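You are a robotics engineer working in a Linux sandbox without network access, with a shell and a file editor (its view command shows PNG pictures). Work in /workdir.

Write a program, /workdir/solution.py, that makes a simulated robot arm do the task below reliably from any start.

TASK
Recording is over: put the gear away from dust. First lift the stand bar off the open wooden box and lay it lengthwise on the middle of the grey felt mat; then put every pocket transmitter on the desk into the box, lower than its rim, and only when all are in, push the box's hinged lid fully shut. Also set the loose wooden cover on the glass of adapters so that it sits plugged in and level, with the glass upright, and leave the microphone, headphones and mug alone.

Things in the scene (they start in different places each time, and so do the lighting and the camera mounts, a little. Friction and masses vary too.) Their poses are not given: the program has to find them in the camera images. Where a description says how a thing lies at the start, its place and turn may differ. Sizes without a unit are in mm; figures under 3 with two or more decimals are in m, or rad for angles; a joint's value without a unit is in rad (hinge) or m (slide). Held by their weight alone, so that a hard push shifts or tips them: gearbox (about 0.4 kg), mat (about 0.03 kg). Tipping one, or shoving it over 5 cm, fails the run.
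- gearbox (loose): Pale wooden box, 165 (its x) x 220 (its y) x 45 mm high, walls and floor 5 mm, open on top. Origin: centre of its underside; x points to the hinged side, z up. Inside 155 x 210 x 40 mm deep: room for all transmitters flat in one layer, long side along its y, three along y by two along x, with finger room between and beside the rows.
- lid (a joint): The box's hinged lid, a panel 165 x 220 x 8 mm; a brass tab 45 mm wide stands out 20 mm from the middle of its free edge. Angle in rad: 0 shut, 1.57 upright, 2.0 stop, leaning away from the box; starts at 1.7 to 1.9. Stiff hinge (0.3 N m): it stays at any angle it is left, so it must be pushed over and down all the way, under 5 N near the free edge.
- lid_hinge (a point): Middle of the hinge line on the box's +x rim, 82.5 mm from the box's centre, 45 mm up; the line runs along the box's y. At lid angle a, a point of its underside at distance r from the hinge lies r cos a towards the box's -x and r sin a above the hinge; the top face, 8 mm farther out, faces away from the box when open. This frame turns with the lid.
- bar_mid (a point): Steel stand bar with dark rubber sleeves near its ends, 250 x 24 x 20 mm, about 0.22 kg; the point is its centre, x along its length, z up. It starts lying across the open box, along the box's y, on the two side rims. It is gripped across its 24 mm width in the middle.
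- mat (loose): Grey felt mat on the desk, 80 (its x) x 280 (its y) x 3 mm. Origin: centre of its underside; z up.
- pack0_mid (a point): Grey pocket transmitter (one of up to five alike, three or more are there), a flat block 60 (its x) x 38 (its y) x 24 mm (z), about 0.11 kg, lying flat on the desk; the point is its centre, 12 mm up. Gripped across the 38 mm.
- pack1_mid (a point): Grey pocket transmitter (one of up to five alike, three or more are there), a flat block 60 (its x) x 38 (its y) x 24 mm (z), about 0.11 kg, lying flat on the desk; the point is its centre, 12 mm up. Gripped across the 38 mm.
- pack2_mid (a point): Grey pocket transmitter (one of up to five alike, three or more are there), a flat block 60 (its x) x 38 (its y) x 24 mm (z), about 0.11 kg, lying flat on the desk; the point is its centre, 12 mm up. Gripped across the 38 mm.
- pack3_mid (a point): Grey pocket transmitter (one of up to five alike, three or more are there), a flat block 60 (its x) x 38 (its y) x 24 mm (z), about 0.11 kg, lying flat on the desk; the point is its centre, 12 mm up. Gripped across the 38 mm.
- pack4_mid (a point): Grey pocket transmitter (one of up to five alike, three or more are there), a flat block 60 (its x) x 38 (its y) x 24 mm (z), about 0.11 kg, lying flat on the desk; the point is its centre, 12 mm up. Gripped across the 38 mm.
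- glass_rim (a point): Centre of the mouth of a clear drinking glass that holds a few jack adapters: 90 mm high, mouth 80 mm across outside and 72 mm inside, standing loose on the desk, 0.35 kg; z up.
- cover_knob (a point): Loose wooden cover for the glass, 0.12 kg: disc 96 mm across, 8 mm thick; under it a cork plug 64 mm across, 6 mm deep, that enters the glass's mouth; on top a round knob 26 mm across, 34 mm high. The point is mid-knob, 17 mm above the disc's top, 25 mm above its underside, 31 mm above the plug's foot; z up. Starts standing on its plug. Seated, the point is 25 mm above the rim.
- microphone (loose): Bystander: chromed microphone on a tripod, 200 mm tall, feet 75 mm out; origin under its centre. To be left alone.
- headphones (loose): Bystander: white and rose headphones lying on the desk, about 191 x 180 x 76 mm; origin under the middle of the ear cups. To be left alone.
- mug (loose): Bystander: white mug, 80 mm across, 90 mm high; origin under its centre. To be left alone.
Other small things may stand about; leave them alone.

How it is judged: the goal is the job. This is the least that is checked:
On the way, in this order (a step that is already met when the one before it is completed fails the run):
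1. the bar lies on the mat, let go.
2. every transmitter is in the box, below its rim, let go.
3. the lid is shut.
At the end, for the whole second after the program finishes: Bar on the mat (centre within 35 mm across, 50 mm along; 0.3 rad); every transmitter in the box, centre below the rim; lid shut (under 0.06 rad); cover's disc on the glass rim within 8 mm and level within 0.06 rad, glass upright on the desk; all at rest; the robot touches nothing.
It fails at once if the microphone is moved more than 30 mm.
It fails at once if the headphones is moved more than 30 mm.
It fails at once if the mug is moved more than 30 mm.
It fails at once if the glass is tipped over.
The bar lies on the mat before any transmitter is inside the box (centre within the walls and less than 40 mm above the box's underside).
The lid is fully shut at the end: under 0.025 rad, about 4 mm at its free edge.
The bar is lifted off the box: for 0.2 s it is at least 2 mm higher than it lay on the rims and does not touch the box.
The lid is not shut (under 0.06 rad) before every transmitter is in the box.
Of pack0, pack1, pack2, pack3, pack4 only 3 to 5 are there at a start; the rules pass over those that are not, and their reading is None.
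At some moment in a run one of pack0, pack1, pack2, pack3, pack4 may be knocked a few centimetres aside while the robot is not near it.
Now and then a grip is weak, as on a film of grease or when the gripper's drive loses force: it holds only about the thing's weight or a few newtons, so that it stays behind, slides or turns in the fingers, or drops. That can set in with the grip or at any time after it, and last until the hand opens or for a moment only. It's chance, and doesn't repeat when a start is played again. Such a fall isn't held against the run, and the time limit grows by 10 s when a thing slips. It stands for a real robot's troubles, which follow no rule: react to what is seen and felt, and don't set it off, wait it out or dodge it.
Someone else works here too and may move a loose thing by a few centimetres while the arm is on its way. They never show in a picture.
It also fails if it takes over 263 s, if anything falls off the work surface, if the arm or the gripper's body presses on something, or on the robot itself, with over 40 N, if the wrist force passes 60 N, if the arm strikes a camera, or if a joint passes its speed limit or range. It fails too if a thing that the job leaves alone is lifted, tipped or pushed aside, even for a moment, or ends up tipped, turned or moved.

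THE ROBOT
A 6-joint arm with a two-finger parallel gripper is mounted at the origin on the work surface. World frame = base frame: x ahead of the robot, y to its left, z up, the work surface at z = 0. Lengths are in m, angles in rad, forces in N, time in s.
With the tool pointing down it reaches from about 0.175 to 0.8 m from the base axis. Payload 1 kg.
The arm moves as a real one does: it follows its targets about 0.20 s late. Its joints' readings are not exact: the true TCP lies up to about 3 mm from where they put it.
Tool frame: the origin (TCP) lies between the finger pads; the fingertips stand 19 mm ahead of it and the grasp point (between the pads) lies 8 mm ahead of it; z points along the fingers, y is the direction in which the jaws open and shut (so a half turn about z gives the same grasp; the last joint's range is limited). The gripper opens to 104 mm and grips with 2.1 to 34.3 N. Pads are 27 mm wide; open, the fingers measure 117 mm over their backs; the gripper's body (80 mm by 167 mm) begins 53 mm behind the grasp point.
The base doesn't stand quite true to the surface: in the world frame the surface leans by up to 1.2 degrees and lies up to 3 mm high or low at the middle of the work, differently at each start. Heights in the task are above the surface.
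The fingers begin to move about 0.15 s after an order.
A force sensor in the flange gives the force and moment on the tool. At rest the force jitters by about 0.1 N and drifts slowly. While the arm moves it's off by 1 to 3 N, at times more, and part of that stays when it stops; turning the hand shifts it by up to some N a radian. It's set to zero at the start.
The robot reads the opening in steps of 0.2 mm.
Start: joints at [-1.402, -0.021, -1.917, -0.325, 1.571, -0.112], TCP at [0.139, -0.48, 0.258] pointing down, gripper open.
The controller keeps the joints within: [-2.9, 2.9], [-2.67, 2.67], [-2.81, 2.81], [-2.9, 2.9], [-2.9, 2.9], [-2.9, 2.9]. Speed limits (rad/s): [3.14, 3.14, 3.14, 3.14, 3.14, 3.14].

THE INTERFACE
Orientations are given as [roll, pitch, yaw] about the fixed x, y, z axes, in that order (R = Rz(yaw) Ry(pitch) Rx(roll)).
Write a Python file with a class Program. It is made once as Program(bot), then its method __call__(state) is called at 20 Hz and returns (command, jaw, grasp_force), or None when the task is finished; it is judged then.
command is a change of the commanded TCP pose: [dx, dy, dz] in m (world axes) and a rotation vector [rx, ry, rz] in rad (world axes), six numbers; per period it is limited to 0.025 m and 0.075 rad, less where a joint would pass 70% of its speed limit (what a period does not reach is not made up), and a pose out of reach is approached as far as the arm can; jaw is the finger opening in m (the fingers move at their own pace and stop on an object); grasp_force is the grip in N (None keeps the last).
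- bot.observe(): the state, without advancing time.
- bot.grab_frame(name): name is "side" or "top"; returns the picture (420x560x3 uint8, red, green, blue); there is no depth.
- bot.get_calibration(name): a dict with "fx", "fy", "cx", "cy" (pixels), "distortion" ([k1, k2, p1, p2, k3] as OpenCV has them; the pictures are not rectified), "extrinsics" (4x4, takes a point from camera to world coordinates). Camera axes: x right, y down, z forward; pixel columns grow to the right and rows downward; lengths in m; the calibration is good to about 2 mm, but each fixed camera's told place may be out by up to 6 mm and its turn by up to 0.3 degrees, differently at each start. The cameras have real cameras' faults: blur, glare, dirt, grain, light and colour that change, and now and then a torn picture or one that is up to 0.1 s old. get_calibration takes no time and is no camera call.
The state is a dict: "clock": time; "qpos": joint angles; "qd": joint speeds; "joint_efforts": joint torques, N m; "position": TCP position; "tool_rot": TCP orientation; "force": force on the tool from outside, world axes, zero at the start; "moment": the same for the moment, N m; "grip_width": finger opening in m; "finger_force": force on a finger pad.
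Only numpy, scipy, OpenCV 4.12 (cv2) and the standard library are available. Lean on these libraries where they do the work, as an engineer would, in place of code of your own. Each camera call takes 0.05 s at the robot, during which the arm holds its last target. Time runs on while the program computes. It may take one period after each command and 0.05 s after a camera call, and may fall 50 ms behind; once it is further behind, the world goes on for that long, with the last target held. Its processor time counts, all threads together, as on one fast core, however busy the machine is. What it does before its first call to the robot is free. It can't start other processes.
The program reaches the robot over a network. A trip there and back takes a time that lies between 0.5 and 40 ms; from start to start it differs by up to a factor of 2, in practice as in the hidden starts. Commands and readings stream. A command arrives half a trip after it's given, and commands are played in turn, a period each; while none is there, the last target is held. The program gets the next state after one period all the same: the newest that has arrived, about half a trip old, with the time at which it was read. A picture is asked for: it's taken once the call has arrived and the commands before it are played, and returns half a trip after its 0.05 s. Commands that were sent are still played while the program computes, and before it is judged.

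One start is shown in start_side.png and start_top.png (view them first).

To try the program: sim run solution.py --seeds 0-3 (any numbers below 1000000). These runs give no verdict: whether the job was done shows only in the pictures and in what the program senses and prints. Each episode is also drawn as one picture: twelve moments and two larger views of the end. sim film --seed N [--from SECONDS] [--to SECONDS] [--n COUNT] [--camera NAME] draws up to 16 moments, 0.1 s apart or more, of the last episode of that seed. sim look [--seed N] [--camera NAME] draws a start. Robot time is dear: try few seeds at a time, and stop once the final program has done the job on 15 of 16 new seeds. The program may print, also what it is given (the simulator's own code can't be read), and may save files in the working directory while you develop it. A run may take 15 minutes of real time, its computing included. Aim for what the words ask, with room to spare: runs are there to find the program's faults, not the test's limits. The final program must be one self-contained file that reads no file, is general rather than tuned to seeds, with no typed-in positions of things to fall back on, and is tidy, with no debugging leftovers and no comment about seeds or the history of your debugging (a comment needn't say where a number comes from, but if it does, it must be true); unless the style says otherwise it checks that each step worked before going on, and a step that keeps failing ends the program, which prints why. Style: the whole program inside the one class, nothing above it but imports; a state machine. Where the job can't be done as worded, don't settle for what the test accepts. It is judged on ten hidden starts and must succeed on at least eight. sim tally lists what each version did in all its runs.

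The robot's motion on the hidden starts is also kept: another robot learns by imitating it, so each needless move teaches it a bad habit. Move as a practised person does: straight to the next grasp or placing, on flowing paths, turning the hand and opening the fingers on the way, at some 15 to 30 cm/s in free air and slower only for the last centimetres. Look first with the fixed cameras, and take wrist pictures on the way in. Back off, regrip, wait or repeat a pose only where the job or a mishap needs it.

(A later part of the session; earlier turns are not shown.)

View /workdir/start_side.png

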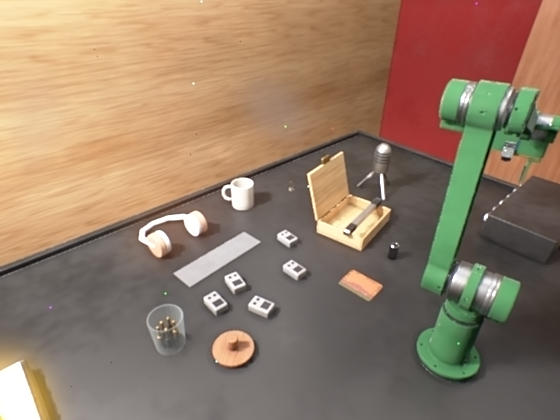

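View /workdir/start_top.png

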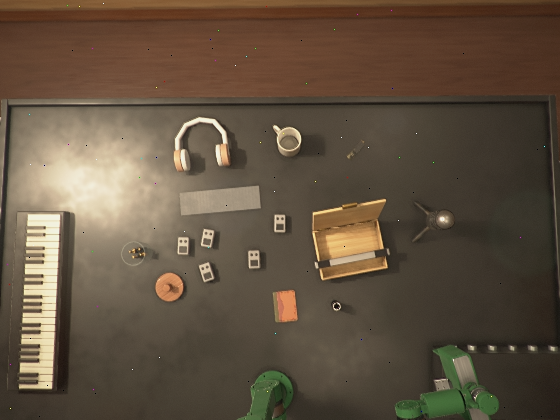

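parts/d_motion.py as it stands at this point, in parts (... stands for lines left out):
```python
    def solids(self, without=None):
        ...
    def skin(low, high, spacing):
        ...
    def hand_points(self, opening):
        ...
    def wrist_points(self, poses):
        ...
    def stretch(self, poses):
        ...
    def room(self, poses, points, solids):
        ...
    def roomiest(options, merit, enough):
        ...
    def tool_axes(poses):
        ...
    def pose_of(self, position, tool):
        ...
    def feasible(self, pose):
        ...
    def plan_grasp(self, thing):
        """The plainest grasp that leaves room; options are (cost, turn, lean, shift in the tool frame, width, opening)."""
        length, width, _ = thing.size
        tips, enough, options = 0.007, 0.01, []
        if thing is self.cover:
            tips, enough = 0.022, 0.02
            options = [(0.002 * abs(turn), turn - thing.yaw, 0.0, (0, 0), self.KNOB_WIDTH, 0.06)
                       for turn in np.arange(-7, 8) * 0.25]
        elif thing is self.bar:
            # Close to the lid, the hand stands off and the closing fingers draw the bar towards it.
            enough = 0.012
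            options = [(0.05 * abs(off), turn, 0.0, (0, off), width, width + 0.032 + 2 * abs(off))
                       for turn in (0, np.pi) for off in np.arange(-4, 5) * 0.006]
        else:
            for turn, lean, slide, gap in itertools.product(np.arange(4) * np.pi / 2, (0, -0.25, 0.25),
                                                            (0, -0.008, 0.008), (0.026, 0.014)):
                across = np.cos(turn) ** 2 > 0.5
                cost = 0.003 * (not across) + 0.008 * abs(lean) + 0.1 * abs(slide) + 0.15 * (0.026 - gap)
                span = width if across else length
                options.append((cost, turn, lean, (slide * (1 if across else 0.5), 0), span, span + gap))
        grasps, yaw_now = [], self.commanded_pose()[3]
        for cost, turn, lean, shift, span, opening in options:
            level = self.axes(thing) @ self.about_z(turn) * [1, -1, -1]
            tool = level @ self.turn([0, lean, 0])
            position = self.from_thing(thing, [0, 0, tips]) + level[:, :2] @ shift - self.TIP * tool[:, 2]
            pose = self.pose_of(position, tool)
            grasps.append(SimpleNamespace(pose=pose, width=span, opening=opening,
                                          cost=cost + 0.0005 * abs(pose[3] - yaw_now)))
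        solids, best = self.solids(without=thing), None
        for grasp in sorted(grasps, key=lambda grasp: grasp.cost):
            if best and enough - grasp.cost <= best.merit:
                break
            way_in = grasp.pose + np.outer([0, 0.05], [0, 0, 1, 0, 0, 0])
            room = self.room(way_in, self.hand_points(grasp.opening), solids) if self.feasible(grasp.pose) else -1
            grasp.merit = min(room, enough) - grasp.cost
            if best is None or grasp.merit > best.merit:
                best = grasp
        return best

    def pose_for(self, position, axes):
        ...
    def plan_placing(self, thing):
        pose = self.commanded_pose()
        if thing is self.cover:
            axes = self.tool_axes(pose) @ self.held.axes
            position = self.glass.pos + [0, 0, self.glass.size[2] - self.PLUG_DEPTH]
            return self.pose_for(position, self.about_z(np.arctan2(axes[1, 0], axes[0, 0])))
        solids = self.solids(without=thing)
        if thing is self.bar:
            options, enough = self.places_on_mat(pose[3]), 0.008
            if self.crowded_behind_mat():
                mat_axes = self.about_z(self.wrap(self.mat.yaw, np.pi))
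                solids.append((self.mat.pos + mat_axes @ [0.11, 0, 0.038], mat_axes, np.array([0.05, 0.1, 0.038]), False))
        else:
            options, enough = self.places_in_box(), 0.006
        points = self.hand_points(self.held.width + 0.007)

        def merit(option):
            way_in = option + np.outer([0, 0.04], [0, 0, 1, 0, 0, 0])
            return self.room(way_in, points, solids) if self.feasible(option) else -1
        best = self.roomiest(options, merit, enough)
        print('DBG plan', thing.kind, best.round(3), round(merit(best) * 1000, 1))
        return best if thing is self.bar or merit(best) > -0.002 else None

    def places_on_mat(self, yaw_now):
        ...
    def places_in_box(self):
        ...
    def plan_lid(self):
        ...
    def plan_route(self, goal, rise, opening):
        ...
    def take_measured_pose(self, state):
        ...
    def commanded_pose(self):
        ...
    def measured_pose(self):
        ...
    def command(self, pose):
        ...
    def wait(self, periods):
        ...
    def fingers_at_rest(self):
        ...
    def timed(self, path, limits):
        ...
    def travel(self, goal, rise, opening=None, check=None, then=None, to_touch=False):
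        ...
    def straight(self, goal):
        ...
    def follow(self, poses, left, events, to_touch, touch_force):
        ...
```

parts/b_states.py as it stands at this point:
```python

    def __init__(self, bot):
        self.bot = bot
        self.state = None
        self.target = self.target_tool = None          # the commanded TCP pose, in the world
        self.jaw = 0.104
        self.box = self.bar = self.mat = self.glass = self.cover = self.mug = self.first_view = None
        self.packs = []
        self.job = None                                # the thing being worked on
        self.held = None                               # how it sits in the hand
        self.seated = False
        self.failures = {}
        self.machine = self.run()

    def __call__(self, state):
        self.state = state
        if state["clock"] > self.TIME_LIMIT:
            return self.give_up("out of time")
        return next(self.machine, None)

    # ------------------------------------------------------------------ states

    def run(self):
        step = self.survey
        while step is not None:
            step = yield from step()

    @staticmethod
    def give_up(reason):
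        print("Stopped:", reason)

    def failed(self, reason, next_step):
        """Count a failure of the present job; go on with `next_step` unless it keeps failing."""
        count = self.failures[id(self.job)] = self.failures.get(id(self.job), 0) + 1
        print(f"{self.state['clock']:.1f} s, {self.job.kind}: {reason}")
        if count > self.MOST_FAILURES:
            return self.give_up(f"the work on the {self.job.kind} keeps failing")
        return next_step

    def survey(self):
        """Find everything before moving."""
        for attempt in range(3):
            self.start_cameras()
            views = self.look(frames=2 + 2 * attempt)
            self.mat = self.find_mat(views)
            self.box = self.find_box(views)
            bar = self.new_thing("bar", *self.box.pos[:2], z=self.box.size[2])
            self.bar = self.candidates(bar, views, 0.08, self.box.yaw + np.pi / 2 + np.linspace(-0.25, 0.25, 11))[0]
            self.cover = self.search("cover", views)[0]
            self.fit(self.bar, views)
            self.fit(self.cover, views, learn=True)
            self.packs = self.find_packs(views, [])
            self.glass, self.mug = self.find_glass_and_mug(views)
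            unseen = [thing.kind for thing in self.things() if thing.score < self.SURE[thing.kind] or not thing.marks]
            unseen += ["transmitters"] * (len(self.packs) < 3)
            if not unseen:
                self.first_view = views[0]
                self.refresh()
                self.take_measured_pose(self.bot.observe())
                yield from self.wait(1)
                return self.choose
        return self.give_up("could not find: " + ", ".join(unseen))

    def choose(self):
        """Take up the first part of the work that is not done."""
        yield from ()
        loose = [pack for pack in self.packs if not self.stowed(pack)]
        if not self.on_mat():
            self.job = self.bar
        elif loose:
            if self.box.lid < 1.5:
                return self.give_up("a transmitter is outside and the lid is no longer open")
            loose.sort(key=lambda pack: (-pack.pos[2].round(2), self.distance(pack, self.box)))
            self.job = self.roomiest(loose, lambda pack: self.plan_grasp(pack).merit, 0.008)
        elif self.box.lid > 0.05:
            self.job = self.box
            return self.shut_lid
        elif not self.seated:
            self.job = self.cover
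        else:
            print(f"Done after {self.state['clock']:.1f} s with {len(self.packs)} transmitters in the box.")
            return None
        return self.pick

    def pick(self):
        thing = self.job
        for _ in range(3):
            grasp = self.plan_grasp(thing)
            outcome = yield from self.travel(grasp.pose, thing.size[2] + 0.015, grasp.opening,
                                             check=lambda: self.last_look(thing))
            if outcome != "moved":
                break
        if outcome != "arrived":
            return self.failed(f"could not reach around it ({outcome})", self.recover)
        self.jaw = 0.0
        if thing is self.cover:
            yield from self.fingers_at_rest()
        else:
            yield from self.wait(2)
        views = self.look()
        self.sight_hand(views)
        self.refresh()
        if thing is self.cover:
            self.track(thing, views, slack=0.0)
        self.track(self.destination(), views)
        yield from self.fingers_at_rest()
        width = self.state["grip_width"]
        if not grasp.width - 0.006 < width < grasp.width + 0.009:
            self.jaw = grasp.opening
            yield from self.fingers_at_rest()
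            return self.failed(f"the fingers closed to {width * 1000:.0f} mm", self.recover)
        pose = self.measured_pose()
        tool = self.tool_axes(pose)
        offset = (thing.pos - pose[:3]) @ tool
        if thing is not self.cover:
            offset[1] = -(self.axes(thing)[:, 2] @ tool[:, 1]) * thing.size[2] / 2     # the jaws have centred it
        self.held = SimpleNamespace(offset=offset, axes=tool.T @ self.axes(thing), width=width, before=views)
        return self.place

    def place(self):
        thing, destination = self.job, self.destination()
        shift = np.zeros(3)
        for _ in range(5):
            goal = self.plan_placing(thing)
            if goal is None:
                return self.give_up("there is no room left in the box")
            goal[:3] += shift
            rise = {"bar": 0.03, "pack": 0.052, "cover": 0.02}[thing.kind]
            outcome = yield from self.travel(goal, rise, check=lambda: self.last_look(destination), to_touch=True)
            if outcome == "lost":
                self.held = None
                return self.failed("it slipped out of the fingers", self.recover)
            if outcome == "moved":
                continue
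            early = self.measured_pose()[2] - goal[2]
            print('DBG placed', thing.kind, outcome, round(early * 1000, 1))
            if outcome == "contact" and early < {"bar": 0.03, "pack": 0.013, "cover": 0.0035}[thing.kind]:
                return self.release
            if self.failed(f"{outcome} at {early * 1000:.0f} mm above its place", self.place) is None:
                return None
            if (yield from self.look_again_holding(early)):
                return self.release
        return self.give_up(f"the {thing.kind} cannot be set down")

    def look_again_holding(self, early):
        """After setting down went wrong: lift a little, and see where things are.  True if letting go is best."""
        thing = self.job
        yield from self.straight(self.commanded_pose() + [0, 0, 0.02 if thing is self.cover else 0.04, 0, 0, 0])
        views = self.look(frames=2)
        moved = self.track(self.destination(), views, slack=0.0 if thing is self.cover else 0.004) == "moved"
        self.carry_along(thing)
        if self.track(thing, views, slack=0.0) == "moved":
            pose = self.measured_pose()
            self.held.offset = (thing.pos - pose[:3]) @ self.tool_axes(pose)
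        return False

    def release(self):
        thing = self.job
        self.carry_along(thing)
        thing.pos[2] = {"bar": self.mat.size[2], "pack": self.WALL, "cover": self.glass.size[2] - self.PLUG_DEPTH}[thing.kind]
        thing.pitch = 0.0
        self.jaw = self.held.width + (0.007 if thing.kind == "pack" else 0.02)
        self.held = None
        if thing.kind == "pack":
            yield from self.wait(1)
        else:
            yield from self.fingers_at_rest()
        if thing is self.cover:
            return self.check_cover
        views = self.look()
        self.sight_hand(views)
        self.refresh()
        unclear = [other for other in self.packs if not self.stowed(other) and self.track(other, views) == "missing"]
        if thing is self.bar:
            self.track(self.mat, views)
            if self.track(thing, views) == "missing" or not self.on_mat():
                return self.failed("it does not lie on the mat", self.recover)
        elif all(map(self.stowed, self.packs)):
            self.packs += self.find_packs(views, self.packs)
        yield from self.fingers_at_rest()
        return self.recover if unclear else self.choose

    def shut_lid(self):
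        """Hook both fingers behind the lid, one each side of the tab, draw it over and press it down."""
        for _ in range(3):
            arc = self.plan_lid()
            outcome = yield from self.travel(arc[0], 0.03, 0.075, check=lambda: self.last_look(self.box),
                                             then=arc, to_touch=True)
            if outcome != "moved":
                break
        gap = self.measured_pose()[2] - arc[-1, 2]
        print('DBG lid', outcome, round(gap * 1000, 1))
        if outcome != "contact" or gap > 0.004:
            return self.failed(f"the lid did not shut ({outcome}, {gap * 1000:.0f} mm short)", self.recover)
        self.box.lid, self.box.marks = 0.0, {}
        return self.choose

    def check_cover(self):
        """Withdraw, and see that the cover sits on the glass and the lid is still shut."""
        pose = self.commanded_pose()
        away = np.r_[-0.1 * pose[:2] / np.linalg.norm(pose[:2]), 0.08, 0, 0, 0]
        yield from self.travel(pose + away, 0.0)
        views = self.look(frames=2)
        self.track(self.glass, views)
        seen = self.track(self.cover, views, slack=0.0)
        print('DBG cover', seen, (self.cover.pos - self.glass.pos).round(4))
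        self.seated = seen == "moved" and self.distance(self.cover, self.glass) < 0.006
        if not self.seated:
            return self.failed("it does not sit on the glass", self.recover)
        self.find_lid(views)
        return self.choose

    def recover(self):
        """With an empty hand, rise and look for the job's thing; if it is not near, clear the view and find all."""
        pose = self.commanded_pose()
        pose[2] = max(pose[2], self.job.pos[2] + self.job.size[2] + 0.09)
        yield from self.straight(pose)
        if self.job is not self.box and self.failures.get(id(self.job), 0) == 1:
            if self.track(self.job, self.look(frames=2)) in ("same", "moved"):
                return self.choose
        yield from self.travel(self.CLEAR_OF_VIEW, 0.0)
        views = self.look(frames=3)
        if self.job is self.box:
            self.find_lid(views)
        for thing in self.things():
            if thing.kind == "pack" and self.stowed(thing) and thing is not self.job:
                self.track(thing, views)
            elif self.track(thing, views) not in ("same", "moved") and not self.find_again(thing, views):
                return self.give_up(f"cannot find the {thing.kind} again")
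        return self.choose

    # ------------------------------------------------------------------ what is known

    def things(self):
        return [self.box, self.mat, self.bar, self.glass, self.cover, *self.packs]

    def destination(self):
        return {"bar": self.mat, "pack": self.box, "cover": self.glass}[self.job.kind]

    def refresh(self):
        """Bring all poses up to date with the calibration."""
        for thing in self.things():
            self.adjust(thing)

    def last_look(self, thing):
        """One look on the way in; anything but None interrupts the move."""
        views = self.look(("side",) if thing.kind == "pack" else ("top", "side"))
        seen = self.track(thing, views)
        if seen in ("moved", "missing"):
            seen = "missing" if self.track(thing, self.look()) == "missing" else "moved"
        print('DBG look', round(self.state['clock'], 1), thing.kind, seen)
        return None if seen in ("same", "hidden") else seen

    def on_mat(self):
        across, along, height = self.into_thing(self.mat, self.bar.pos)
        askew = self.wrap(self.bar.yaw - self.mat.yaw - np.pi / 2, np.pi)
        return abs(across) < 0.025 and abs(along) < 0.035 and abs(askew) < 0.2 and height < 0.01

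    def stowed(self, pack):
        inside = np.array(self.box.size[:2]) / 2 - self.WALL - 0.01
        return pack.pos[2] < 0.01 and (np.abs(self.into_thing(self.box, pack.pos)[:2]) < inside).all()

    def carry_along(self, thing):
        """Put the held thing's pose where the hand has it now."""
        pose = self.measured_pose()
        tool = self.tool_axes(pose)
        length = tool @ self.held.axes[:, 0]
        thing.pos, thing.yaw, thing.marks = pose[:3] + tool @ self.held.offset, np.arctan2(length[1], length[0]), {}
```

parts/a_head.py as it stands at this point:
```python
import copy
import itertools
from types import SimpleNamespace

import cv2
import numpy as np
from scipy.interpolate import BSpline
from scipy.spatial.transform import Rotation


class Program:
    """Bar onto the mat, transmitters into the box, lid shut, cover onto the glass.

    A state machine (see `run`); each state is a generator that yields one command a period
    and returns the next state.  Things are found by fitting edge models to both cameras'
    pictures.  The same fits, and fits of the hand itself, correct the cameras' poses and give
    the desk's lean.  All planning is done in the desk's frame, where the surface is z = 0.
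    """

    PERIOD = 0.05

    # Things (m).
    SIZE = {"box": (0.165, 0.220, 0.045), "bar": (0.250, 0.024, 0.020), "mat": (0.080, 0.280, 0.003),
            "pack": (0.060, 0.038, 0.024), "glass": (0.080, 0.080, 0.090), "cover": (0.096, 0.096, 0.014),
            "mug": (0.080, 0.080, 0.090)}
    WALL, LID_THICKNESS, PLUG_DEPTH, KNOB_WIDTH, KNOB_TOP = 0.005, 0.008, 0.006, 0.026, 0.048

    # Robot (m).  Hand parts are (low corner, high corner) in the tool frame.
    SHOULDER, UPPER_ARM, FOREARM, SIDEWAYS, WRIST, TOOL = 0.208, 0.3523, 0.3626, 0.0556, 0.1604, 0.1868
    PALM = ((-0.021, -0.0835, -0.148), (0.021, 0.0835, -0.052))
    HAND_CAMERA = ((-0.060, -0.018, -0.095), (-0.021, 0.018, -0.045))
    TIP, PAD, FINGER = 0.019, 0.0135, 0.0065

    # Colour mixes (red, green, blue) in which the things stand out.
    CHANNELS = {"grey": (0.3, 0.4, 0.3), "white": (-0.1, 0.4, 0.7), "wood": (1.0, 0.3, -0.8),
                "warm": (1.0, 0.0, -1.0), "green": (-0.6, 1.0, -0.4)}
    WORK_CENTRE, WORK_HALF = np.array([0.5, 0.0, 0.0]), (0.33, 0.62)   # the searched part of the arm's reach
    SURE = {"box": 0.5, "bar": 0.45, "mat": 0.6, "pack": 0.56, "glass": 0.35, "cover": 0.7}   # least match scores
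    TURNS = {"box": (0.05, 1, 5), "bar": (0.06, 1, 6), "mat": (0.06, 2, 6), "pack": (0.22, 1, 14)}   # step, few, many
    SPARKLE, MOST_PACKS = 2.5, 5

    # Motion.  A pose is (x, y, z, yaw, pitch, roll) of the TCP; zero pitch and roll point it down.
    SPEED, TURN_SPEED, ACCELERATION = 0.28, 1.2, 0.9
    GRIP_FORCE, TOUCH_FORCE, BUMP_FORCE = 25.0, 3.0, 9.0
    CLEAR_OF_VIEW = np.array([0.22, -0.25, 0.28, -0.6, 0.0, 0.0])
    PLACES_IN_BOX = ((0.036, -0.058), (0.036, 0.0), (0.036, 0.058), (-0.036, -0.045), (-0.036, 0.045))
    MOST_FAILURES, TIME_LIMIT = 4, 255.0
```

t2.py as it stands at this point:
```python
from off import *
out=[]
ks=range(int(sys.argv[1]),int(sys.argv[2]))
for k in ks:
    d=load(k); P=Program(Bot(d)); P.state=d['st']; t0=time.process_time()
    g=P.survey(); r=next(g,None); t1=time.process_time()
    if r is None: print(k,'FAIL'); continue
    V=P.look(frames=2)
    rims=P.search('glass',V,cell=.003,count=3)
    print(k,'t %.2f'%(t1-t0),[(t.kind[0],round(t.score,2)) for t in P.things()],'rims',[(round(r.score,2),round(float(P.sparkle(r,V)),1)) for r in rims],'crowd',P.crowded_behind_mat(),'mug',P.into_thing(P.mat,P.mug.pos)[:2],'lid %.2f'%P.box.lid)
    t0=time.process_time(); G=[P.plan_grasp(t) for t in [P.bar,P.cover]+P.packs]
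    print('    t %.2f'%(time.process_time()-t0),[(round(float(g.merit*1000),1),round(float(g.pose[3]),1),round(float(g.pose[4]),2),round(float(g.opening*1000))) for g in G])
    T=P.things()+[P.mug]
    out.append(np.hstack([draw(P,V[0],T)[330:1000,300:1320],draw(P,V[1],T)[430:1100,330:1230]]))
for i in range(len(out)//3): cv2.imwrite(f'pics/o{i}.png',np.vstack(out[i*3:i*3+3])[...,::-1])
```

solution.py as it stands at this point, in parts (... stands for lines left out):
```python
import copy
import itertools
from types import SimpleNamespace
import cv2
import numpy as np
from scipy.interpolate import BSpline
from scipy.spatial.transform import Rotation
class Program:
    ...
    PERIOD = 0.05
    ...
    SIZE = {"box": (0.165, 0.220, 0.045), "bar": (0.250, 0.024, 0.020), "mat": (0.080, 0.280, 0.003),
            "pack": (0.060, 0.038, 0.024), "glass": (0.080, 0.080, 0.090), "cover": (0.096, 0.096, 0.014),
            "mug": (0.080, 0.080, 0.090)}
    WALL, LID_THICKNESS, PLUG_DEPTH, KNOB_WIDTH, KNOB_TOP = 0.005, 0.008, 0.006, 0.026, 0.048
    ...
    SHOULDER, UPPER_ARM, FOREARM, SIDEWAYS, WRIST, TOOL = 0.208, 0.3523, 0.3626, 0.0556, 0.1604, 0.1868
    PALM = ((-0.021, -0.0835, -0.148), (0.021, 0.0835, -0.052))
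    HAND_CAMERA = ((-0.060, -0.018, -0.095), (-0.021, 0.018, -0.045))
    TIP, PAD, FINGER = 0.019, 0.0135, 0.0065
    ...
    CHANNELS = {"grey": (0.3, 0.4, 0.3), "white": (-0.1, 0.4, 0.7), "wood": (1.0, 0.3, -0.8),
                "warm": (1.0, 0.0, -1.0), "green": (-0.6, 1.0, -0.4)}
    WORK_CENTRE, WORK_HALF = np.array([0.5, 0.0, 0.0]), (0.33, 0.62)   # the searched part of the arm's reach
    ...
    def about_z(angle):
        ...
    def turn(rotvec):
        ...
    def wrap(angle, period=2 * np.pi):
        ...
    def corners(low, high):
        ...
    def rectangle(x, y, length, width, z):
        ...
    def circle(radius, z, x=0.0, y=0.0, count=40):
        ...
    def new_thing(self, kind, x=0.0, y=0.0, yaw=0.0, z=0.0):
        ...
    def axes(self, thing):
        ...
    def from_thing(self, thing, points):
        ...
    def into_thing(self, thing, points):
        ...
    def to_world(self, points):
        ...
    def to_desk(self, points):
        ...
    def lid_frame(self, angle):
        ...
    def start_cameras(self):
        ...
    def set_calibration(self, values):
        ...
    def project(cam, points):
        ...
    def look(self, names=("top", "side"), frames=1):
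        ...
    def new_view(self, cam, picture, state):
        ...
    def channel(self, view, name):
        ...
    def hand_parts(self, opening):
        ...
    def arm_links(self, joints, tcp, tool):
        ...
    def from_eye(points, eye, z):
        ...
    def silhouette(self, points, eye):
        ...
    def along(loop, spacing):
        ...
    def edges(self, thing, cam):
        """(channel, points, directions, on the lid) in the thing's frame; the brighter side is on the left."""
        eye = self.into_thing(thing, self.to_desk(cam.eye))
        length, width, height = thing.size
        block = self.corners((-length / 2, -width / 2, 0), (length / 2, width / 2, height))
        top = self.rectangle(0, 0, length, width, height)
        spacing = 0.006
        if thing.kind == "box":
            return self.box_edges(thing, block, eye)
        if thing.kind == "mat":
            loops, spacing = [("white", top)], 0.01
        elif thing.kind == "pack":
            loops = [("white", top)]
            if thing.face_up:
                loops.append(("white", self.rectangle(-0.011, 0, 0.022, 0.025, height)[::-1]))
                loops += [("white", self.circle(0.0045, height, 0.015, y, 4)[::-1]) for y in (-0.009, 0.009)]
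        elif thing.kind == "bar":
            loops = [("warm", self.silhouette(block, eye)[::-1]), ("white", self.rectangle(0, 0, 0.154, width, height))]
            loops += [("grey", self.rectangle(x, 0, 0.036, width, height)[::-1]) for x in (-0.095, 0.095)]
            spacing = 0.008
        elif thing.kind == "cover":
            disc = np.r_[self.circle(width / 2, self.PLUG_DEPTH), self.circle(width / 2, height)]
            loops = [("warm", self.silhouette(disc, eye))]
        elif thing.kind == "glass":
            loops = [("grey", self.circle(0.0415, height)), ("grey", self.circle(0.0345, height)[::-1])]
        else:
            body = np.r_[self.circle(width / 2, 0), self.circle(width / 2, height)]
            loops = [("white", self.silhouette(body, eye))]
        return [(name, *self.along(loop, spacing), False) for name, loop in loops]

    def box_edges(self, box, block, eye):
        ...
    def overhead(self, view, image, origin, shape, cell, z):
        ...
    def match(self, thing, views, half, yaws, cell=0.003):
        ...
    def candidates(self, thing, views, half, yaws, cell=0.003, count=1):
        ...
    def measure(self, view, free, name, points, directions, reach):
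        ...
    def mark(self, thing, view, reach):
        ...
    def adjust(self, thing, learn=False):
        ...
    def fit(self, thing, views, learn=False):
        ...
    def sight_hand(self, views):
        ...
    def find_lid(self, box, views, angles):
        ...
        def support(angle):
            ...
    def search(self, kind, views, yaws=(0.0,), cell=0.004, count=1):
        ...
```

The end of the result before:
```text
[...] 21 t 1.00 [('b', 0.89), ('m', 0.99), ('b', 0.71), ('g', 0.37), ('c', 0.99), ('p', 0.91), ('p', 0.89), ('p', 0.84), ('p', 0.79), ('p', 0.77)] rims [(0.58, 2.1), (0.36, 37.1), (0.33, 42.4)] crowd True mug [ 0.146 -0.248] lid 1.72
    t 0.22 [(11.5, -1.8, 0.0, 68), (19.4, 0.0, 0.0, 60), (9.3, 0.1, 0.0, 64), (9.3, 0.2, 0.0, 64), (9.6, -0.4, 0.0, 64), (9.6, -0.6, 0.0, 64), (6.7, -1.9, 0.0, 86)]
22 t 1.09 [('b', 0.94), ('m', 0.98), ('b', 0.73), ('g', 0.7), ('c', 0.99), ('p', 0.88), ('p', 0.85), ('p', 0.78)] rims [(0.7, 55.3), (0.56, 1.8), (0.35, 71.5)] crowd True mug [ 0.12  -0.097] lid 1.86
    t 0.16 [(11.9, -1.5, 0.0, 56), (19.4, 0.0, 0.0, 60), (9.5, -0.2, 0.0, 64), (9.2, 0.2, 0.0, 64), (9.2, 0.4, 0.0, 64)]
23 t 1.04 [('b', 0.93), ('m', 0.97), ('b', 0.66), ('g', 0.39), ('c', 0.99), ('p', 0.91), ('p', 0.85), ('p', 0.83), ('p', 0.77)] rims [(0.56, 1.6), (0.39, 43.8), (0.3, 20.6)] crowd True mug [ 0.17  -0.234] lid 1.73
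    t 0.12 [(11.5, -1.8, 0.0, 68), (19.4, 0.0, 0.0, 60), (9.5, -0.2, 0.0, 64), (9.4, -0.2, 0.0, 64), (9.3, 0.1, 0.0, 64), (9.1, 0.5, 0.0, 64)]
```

```bash
cd /workdir; python3 - <<'E'
s=open('parts/c_vision.py').read()
a=s.index("    def sparkle("); b=s.index("    def find_packs(")
s=s[:a]+'''    def whiteness(self, vessel, views):
        """How much brighter a vessel is than the desk around it: much for china, little for glass."""
        total = 0.0
        for view in views:
            patch = self.overhead(view, view.picture, vessel.pos[:2] - 0.09, (37, 37), 0.005, 0.05).mean(2)
            total += np.log(np.median(patch[12:25, 12:25]) / np.percentile(patch, 30))
        return total

    def find_glass_and_mug(self, views):
        """The two are of one size, so the mug is told by its whiteness first."""
        mug = max(self.search("mug", views, count=3), key=lambda mug: mug.score * self.whiteness(mug, views))
        rims = self.search("glass", views, cell=0.003, count=3)
        glass = max(rims, key=lambda rim: rim.score * (self.distance(rim, mug) > 0.06))
        self.fit(glass, views, learn=True)
        return glass, mug

'''+s[b:]
s=s[:s.index("\n    def crowded_behind_mat")]
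open('parts/c_vision.py','w').write(s)
s=open('parts/d_motion.py').read()
s=s.replace('''            if self.crowded_behind_mat():
                mat_axes = self.about_z(self.wrap(self.mat.yaw, np.pi))
                solids.append((self.mat.pos + mat_axes @ [0.11, 0, 0.038], mat_axes, np.array([0.05, 0.1, 0.038]), False))
''','''            mat_axes = self.about_z(self.wrap(self.mat.yaw, np.pi))      # the headphones may lie right behind the mat
            solids.append((self.mat.pos + mat_axes @ [0.11, 0, 0.038], mat_axes, np.array([0.05, 0.1, 0.038]), False))
''')
s=s.replace('''            grasps.append(SimpleNamespace(pose=pose, width=span, opening=opening,
                                          cost=cost + 0.0005 * abs(pose[3] - yaw_now)))''','''            turning = abs(pose[3] - yaw_now) + (thing.kind == "pack") * abs(pose[3] - self.box.yaw)
            grasps.append(SimpleNamespace(pose=pose, width=span, opening=opening, cost=cost + 0.001 * turning))''').replace("cost = 0.003 * (not across)","cost = 0.002 * (not across)")
open('parts/d_motion.py','w').write(s)
s=open('parts/b_states.py').read()
s=s.replace("                self.first_view = views[0]\n","").replace(" = self.first_view = None"," = None")
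open('parts/b_states.py','w').write(s)
s=open('parts/a_head.py').read()
s=s.replace("SPARKLE, MOST_PACKS = 2.5, 5","MOST_PACKS = 5").replace('"glass": 0.35','"glass": 0.3')
open('parts/a_head.py','w').write(s)
s=open('t2.py').read()
s=s.replace("(round(r.score,2),round(float(P.sparkle(r,V)),1)) for r in rims],'crowd',P.crowded_behind_mat()","round(r.score,2) for r in rims],'mugs',[(round(r.score,2),round(float(P.whiteness(r,V)),1)) for r in P.search('mug',V,count=3)],'gl',P.glass.pos[:2]")
open('t2.py','w').write(s)
E
export OMP_NUM_THREADS=1 OPENBLAS_NUM_THREADS=1; python3 t2.py 0 24 | grep rims
```

View /workdir/pics/o5.png

```text
0 t 0.78 [('b', 0.93), ('m', 0.97), ('b', 0.79), ('g', 0.72), ('c', 1.0), ('p', 0.93), ('p', 0.88), ('p', 0.81), ('p', 0.7)] rims [0.72, 0.54, 0.34] mugs [(0.86, 1.5), (0.63, 0.6), (0.61, 0.5)] gl [0.548 0.425] mug [ 0.177 -0.259] lid 1.75
1 t 0.69 [('b', 0.88), ('m', 0.99), ('b', 0.71), ('g', 0.57), ('c', 0.99), ('p', 0.88), ('p', 0.85), ('p', 0.83)] rims [0.61, 0.56, 0.31] mugs [(0.79, 0.8), (0.56, 0.7), (0.54, 0.7)] gl [0.555 0.292] mug [ 0.132 -0.3  ] lid 1.87
2 t 0.66 [('b', 0.92), ('m', 0.86), ('b', 0.65), ('g', 0.65), ('c', 0.99), ('p', 0.81), ('p', 0.8), ('p', 0.77), ('p', 0.72)] rims [0.65, 0.33, 0.25] mugs [(0.62, 1.4), (0.48, 0.7), (0.47, 0.4)] gl [0.471 0.357] mug [ 0.121 -0.133] lid 1.70
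3 t 0.70 [('b', 0.93), ('m', 0.96), ('b', 0.62), ('g', 0.66), ('c', 0.99), ('p', 0.87), ('p', 0.79), ('p', 0.74)] rims [0.67, 0.6, 0.3] mugs [(0.91, 1.7), (0.59, 0.7), (0.52, 0.5)] gl [0.56  0.367] mug [ 0.107 -0.189] lid 1.89
4 t 0.86 [('b', 0.9), ('m', 0.99), ('b', 0.72), ('g', 0.62), ('c', 0.99), ('p', 0.92), ('p', 0.86), ('p', 0.82), ('p', 0.8)] rims [0.66, 0.59, 0.39] mugs [(0.85, 1.9), (0.56, 0.8), (0.53, 0.7)] gl [0.487 0.472] mug [ 0.082 -0.203] lid 1.76
5 t 0.78 [('b', 0.93), ('m', 0.93), ('b', 0.55), ('g', 0.7), ('c', 0.95), ('p', 0.86), ('p', 0.77), ('p', 0.72)] rims [0.67, 0.46, 0.29] mugs [(0.79, 1.1), (0.58, 0.6), (0.54, 0.2)] gl [0.522 0.497] mug [ 0.184 -0.268] lid 1.84
6 t 0.78 [('b', 0.91), ('m', 0.89), ('b', 0.62), ('g', 0.55), ('c', 0.97), ('p', 0.9), ('p', 0.84), ('p', 0.82), ('p', 0.82), ('p', 0.79)] rims [0.58, 0.3, 0.29] mugs [(0.62, 2.1), (0.51, 1.4), (0.51, 0.9)] gl [0.583 0.349] mug [ 0.091 -0.183] lid 1.84
7 t 0.69 [('b', 0.93), ('m', 0.99), ('b', 0.68), ('g', 0.66), ('c', 0.99), ('p', 0.91), ('p', 0.79), ('p', 0.79), ('p', 0.77)] rims [0.66, 0.57, 0.33] mugs [(0.87, 1.4), (0.56, 0.3), (0.55, 0.6)] gl [0.489 0.509] mug [ 0.156 -0.14 ] lid 1.71
8 t 0.75 [('b', 0.95), ('m', 0.95), ('b', 0.73), ('g', 0.73), ('c', 0.99), ('p', 0.91), ('p', 0.88), ('p', 0.8)] rims [0.73, 0.56, 0.33] mugs [(0.78, 1.8), (0.59, 0.6), (0.54, nan)] gl [0.559 0.312] mug [ 0.115 -0.042] lid 1.77
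9 t 0.77 [('b', 0.89), ('m', 0.86), ('b', 0.73), ('g', 0.43), ('c', 0.87), ('p', 0.88), ('p', 0.82), ('p', 0.78), ('p', 0.77)] rims [0.47, 0.33, 0.3] mugs [(0.66, 1.1), (0.45, 0.6), (0.44, 0.5)] gl [0.62  0.333] mug [ 0.153 -0.123] lid 1.84
10 t 0.78 [('b', 0.91), ('m', 0.99), ('b', 0.62), ('g', 0.67), ('c', 0.98), ('p', 0.84), ('p', 0.84), ('p', 0.81), ('p', 0.78)] rims [0.65, 0.63, 0.37] mugs [(0.93, 1.8), (0.58, 0.4), (0.56, 0.6)] gl [0.535 0.441] mug [ 0.14  -0.142] lid 1.88
11 t 0.75 [('b', 0.93), ('m', 0.99), ('b', 0.64), ('g', 0.54), ('c', 0.97), ('p', 0.86), ('p', 0.85), ('p', 0.78)] rims [0.62, 0.45, 0.26] mugs [(0.86, 1.0), (0.53, 0.3), (0.49, 0.3)] gl [0.593 0.359] mug [ 0.139 -0.083] lid 1.73
12 t 0.72 [('b', 0.88), ('m', 0.99), ('b', 0.75), ('g', 0.67), ('c', 0.98), ('p', 0.9), ('p', 0.88), ('p', 0.87), ('p', 0.87), ('p', 0.82)] rims [0.68, 0.51, 0.26] mugs [(0.79, 1.2), (0.52, 0.4), (0.47, 0.4)] gl [0.63  0.299] mug [ 0.107 -0.107] lid 1.79
13 t 0.83 [('b', 0.9), ('m', 0.9), ('b', 0.68), ('g', 0.61), ('c', 0.98), ('p', 0.95), ('p', 0.93), ('p', 0.9), ('p', 0.85), ('p', 0.84)] rims [0.62, 0.61, 0.31] mugs [(0.84, 1.4), (0.46, 0.6), (0.42, 0.7)] gl [0.535 0.352] mug [ 0.126 -0.105] lid 1.89
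14 t 0.78 [('b', 0.88), ('m', 0.9), ('b', 0.79), ('g', 0.61), ('c', 0.99), ('p', 0.83), ('p', 0.82), ('p', 0.81), ('p', 0.81), ('p', 0.81)] rims [0.63, 0.51, 0.3] mugs [(0.77, 1.3), (0.5, 0.6), (0.49, 0.2)] gl [0.5 0.4] mug [ 0.155 -0.299] lid 1.73
15 t 0.67 [('b', 0.93), ('m', 0.94), ('b', 0.76), ('g', 0.62), ('c', 0.98), ('p', 0.93), ('p', 0.83), ('p', 0.82)] rims [0.62, 0.59, 0.41] mugs [(0.78, 1.0), (0.49, 0.5), (0.47, 1.1)] gl [0.435 0.31 ] mug [ 0.152 -0.238] lid 1.79
16 t 0.80 [('b', 0.61), ('m', 0.97), ('b', 0.7), ('g', 0.62), ('c', 0.98), ('p', 0.9), ('p', 0.88), ('p', 0.88)] rims [0.63, 0.38, 0.31] mugs [(0.62, 0.9), (0.5, 0.2), (0.4, 0.6)] gl [0.554 0.413] mug [ 0.161 -0.146] lid 1.87
17 t 0.73 [('b', 0.93), ('m', 0.99), ('b', 0.62), ('g', 0.6), ('c', 0.99), ('p', 0.88), ('p', 0.85), ('p', 0.85), ('p', 0.74)] rims [0.6, 0.51, 0.33] mugs [(0.81, 1.8), (0.52, 0.6), (0.48, nan)] gl [0.621 0.323] mug [ 0.153 -0.154] lid 1.83
18 t 0.70 [('b', 0.9), ('m', 0.98), ('b', 0.64), ('g', 0.61), ('c', 0.88), ('p', 0.83), ('p', 0.76), ('p', 0.74)] rims [0.61, 0.48, 0.34] mugs [(0.75, 1.0), (0.58, 0.3), (0.48, 0.5)] gl [0.568 0.303] mug [ 0.107 -0.072] lid 1.85
19 t 0.71 [('b', 0.93), ('m', 0.99), ('b', 0.75), ('g', 0.41), ('c', 1.0), ('p', 0.9), ('p', 0.82), ('p', 0.81), ('p', 0.79)] rims [0.6, 0.41, 0.4] mugs [(0.83, 1.6), (0.55, 0.8), (0.52, 0.7)] gl [0.503 0.444] mug [ 0.175 -0.251] lid 1.69
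20 t 0.65 [('b', 0.95), ('m', 0.98), ('b', 0.68), ('g', 0.7), ('c', 0.99), ('p', 0.91), ('p', 0.85), ('p', 0.84), ('p', 0.78)] rims [0.72, 0.58, 0.27] mugs [(0.8, 1.8), (0.62, 0.7), (0.55, 0.4)] gl [0.526 0.336] mug [ 0.141 -0.177] lid 1.82
21 t 0.73 [('b', 0.89), ('m', 0.99), ('b', 0.71), ('g', 0.37), ('c', 0.99), ('p', 0.91), ('p', 0.89), ('p', 0.84), ('p', 0.79), ('p', 0.77)] rims [0.58, 0.36, 0.33] mugs [(0.85, 1.9), (0.5, 0.8), (0.44, 1.1)] gl [0.461 0.46 ] mug [ 0.146 -0.248] lid 1.72
22 t 0.71 [('b', 0.94), ('m', 0.98), ('b', 0.73), ('g', 0.7), ('c', 0.99), ('p', 0.88), ('p', 0.85), ('p', 0.78)] rims [0.7, 0.56, 0.35] mugs [(0.8, 1.8), (0.61, 0.6), (0.49, 0.7)] gl [0.532 0.432] mug [ 0.12  -0.097] lid 1.86
23 t 0.75 [('b', 0.93), ('m', 0.97), ('b', 0.66), ('g', 0.39), ('c', 0.99), ('p', 0.91), ('p', 0.85), ('p', 0.83), ('p', 0.77)] rims [0.56, 0.39, 0.3] mugs [(0.81, 1.6), (0.55, 0.6), (0.55, 0.8)] gl [0.484 0.483] mug [ 0.17  -0.234] lid 1.73
/workdir/solution.py:729: RuntimeWarning: invalid value encountered in scalar divide
  total += np.log(np.median(patch[12:25, 12:25]) / np.percentile(patch, 30))
```

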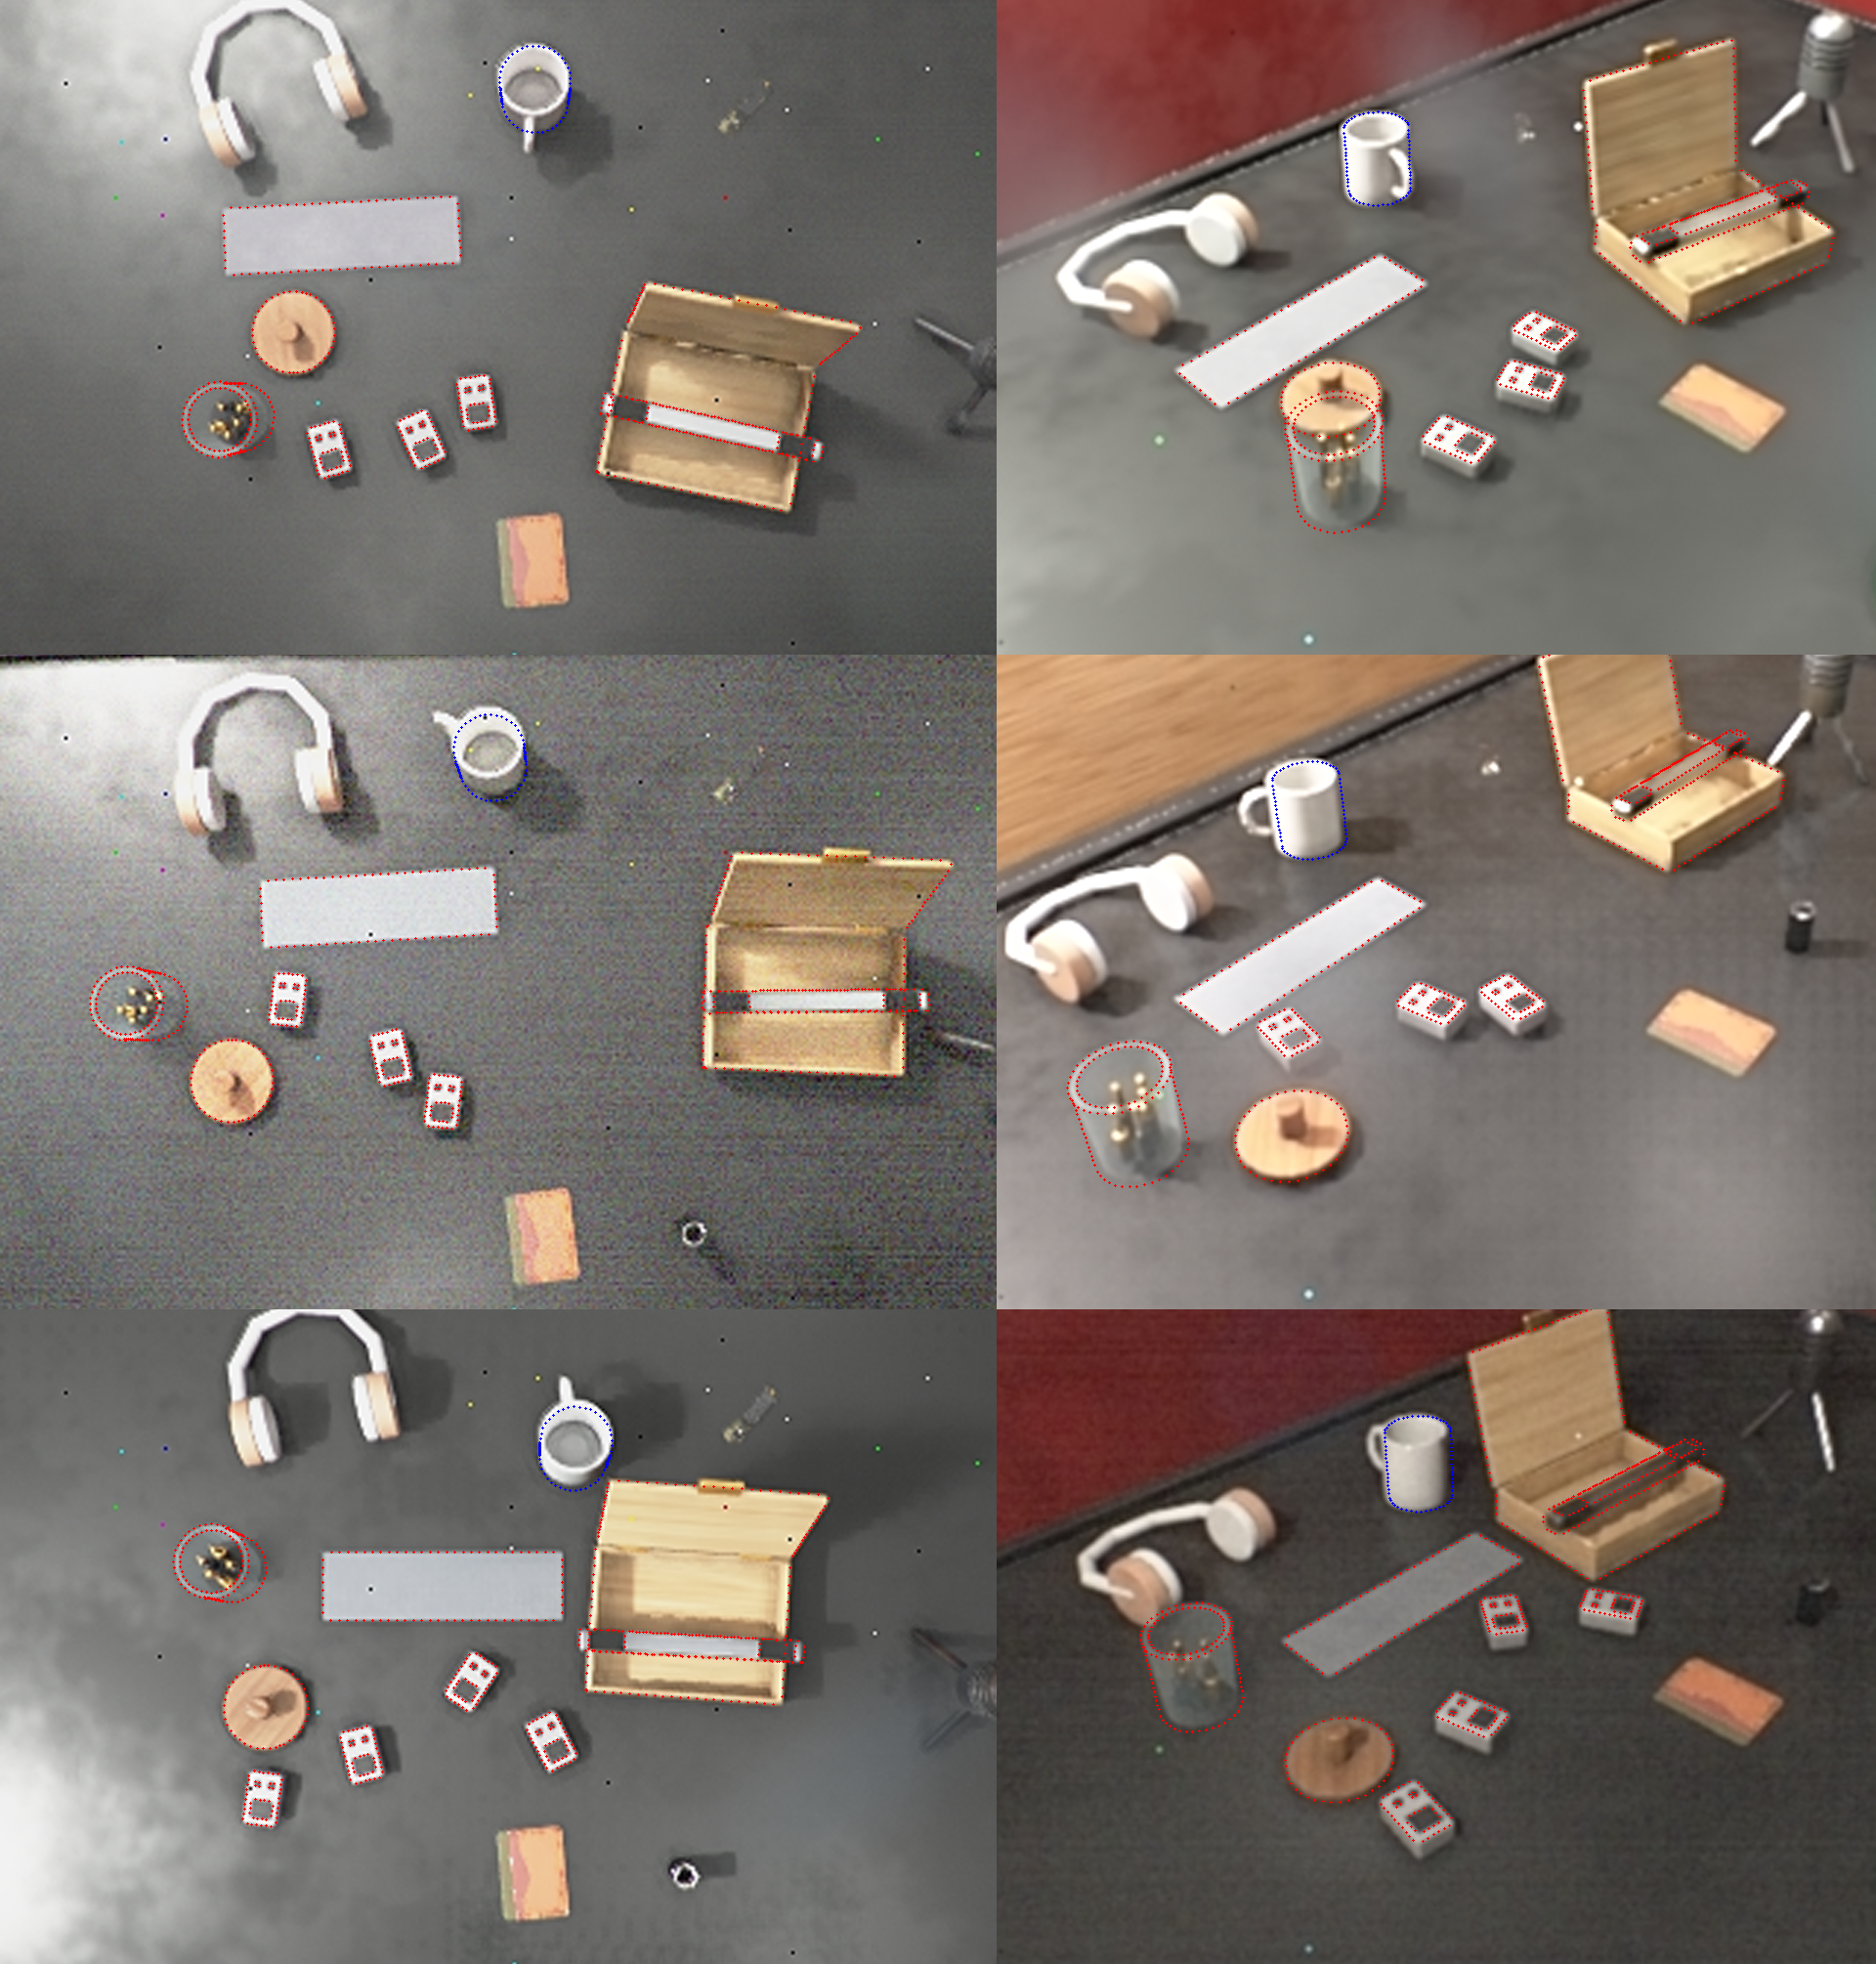

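```bash
cd /workdir; python3 - <<'E'
s=open('parts/c_vision.py').read()
s=s.replace("0.005, 0.05).mean(2)","0.005, 0.05).mean(2) + 1")
s=s.replace('''        cylinder = np.r_[self.circle(width / 2, 0), self.circle(width / 2, height)]
''','')
s=s.replace("self.along(self.silhouette(cylinder, eye), spacing)","self.along(self.silhouette(body, eye), spacing)").replace('''        elif thing.kind == "glass":
''','''        elif thing.kind == "glass":
            body = np.r_[self.circle(0.036, 0), self.circle(width / 2, height)]
''').replace('''            loops = [("white", self.silhouette(cylinder, eye))]''','''            body = np.r_[self.circle(width / 2, 0), self.circle(width / 2, height)]
            loops = [("white", self.silhouette(body, eye))]''')
s=s.replace('''        rims = self.search("glass", views, cell=0.003, count=3)
        glass = max(rims, key=lambda rim: rim.score * (self.distance(rim, mug) > 0.06))''','''        rims = self.search("glass", views, cell=0.003, count=6)
        others = [mug, self.cover, *self.packs]
        glass = max(rims, key=lambda rim: rim.score * all(self.distance(rim, other) > 0.05 for other in others))''')
open('parts/c_vision.py','w').write(s)
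E
mkdir -p logs; cat > wrap.txt <<'E'

import pickle, time, os, traceback
Base = Program
class Rec:
    def __init__(s, bot, own): s.bot=bot; s.own=own
    def get_calibration(s,n): return s.bot.get_calibration(n)
    def observe(s): return s.bot.observe()
    def grab_frame(s,n):
        f=s.bot.grab_frame(n); s.own.frames.append((n,s.bot.observe(),f,s.own.calibration.copy(),s.own.snap())); return f
class Program(Base):
    def __init__(s, bot):
        s.frames=[]; s.log=[]; s.hands=[]; s.cal={n:bot.get_calibration(n) for n in('top','side')}
        Base.__init__(s, Rec(bot,s))
    def snap(s):
        return [copy.deepcopy(t) for t in s.things() if t is not None]
    def sight_hand(s, views):
        h=Base.sight_hand(s, views); s.hands.append(len(s.frames)); return h
    def inject(s, st, c): return c
    def __call__(s, st):
        t=time.process_time()
        try: c=Base.__call__(s, st)
        except Exception: print(traceback.format_exc()); c=None
        if c is not None: c=s.inject(st,c)
        s.log.append((st,c,None if s.target is None else s.target.copy(),time.process_time()-t,s.job and s.job.kind,s.held is not None))
        if c is None:
            tag='%04d'%(int(abs(s.cal['top']['extrinsics'][0,3])*1e7)%10000)
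            print('log',tag)
            pickle.dump(dict(log=s.log,frames=s.frames,cal=s.cal,hands=s.hands,end=s.snap(),calib=s.calibration),open('logs/%s.pkl'%tag,'wb'))
        return c
E
cat > go.sh <<'E'
cat parts/*.py > solution.py; cat solution.py wrap.txt $2 > dev.py; sim run dev.py --seeds $1
E
time sh go.sh 3
```

```text
seed 3: ran (14.52 s, 0.57 s of it while the program computed)
  peaks (forces smoothed over 0.04 s; joint_speed as a share of its limit): {'wrist_N': 3.35, 'joint_speed': 0.4}; upsets: ['mat was moved 25 mm at 5.4 s']
  printed:
    DBG look 2.5 bar same
    DBG plan bar [ 0.673  0.139  0.031 -1.566 -0.     0.203] 16.0
    DBG look 6.2 mat moved
    DBG plan bar [ 0.66   0.16   0.031 -1.567 -0.     0.203] 16.0
    DBG look 6.7 mat same
    DBG placed bar contact 2.5
    8.0 s, bar: it does not lie on the mat
    Stopped: cannot find the bar again
    log 7184
seed 3 drawn, picture: /workdir/pics/film_26_3.png
1 run

real	0m56.637s
user	0m0.067s
sys	0m0.027s
```

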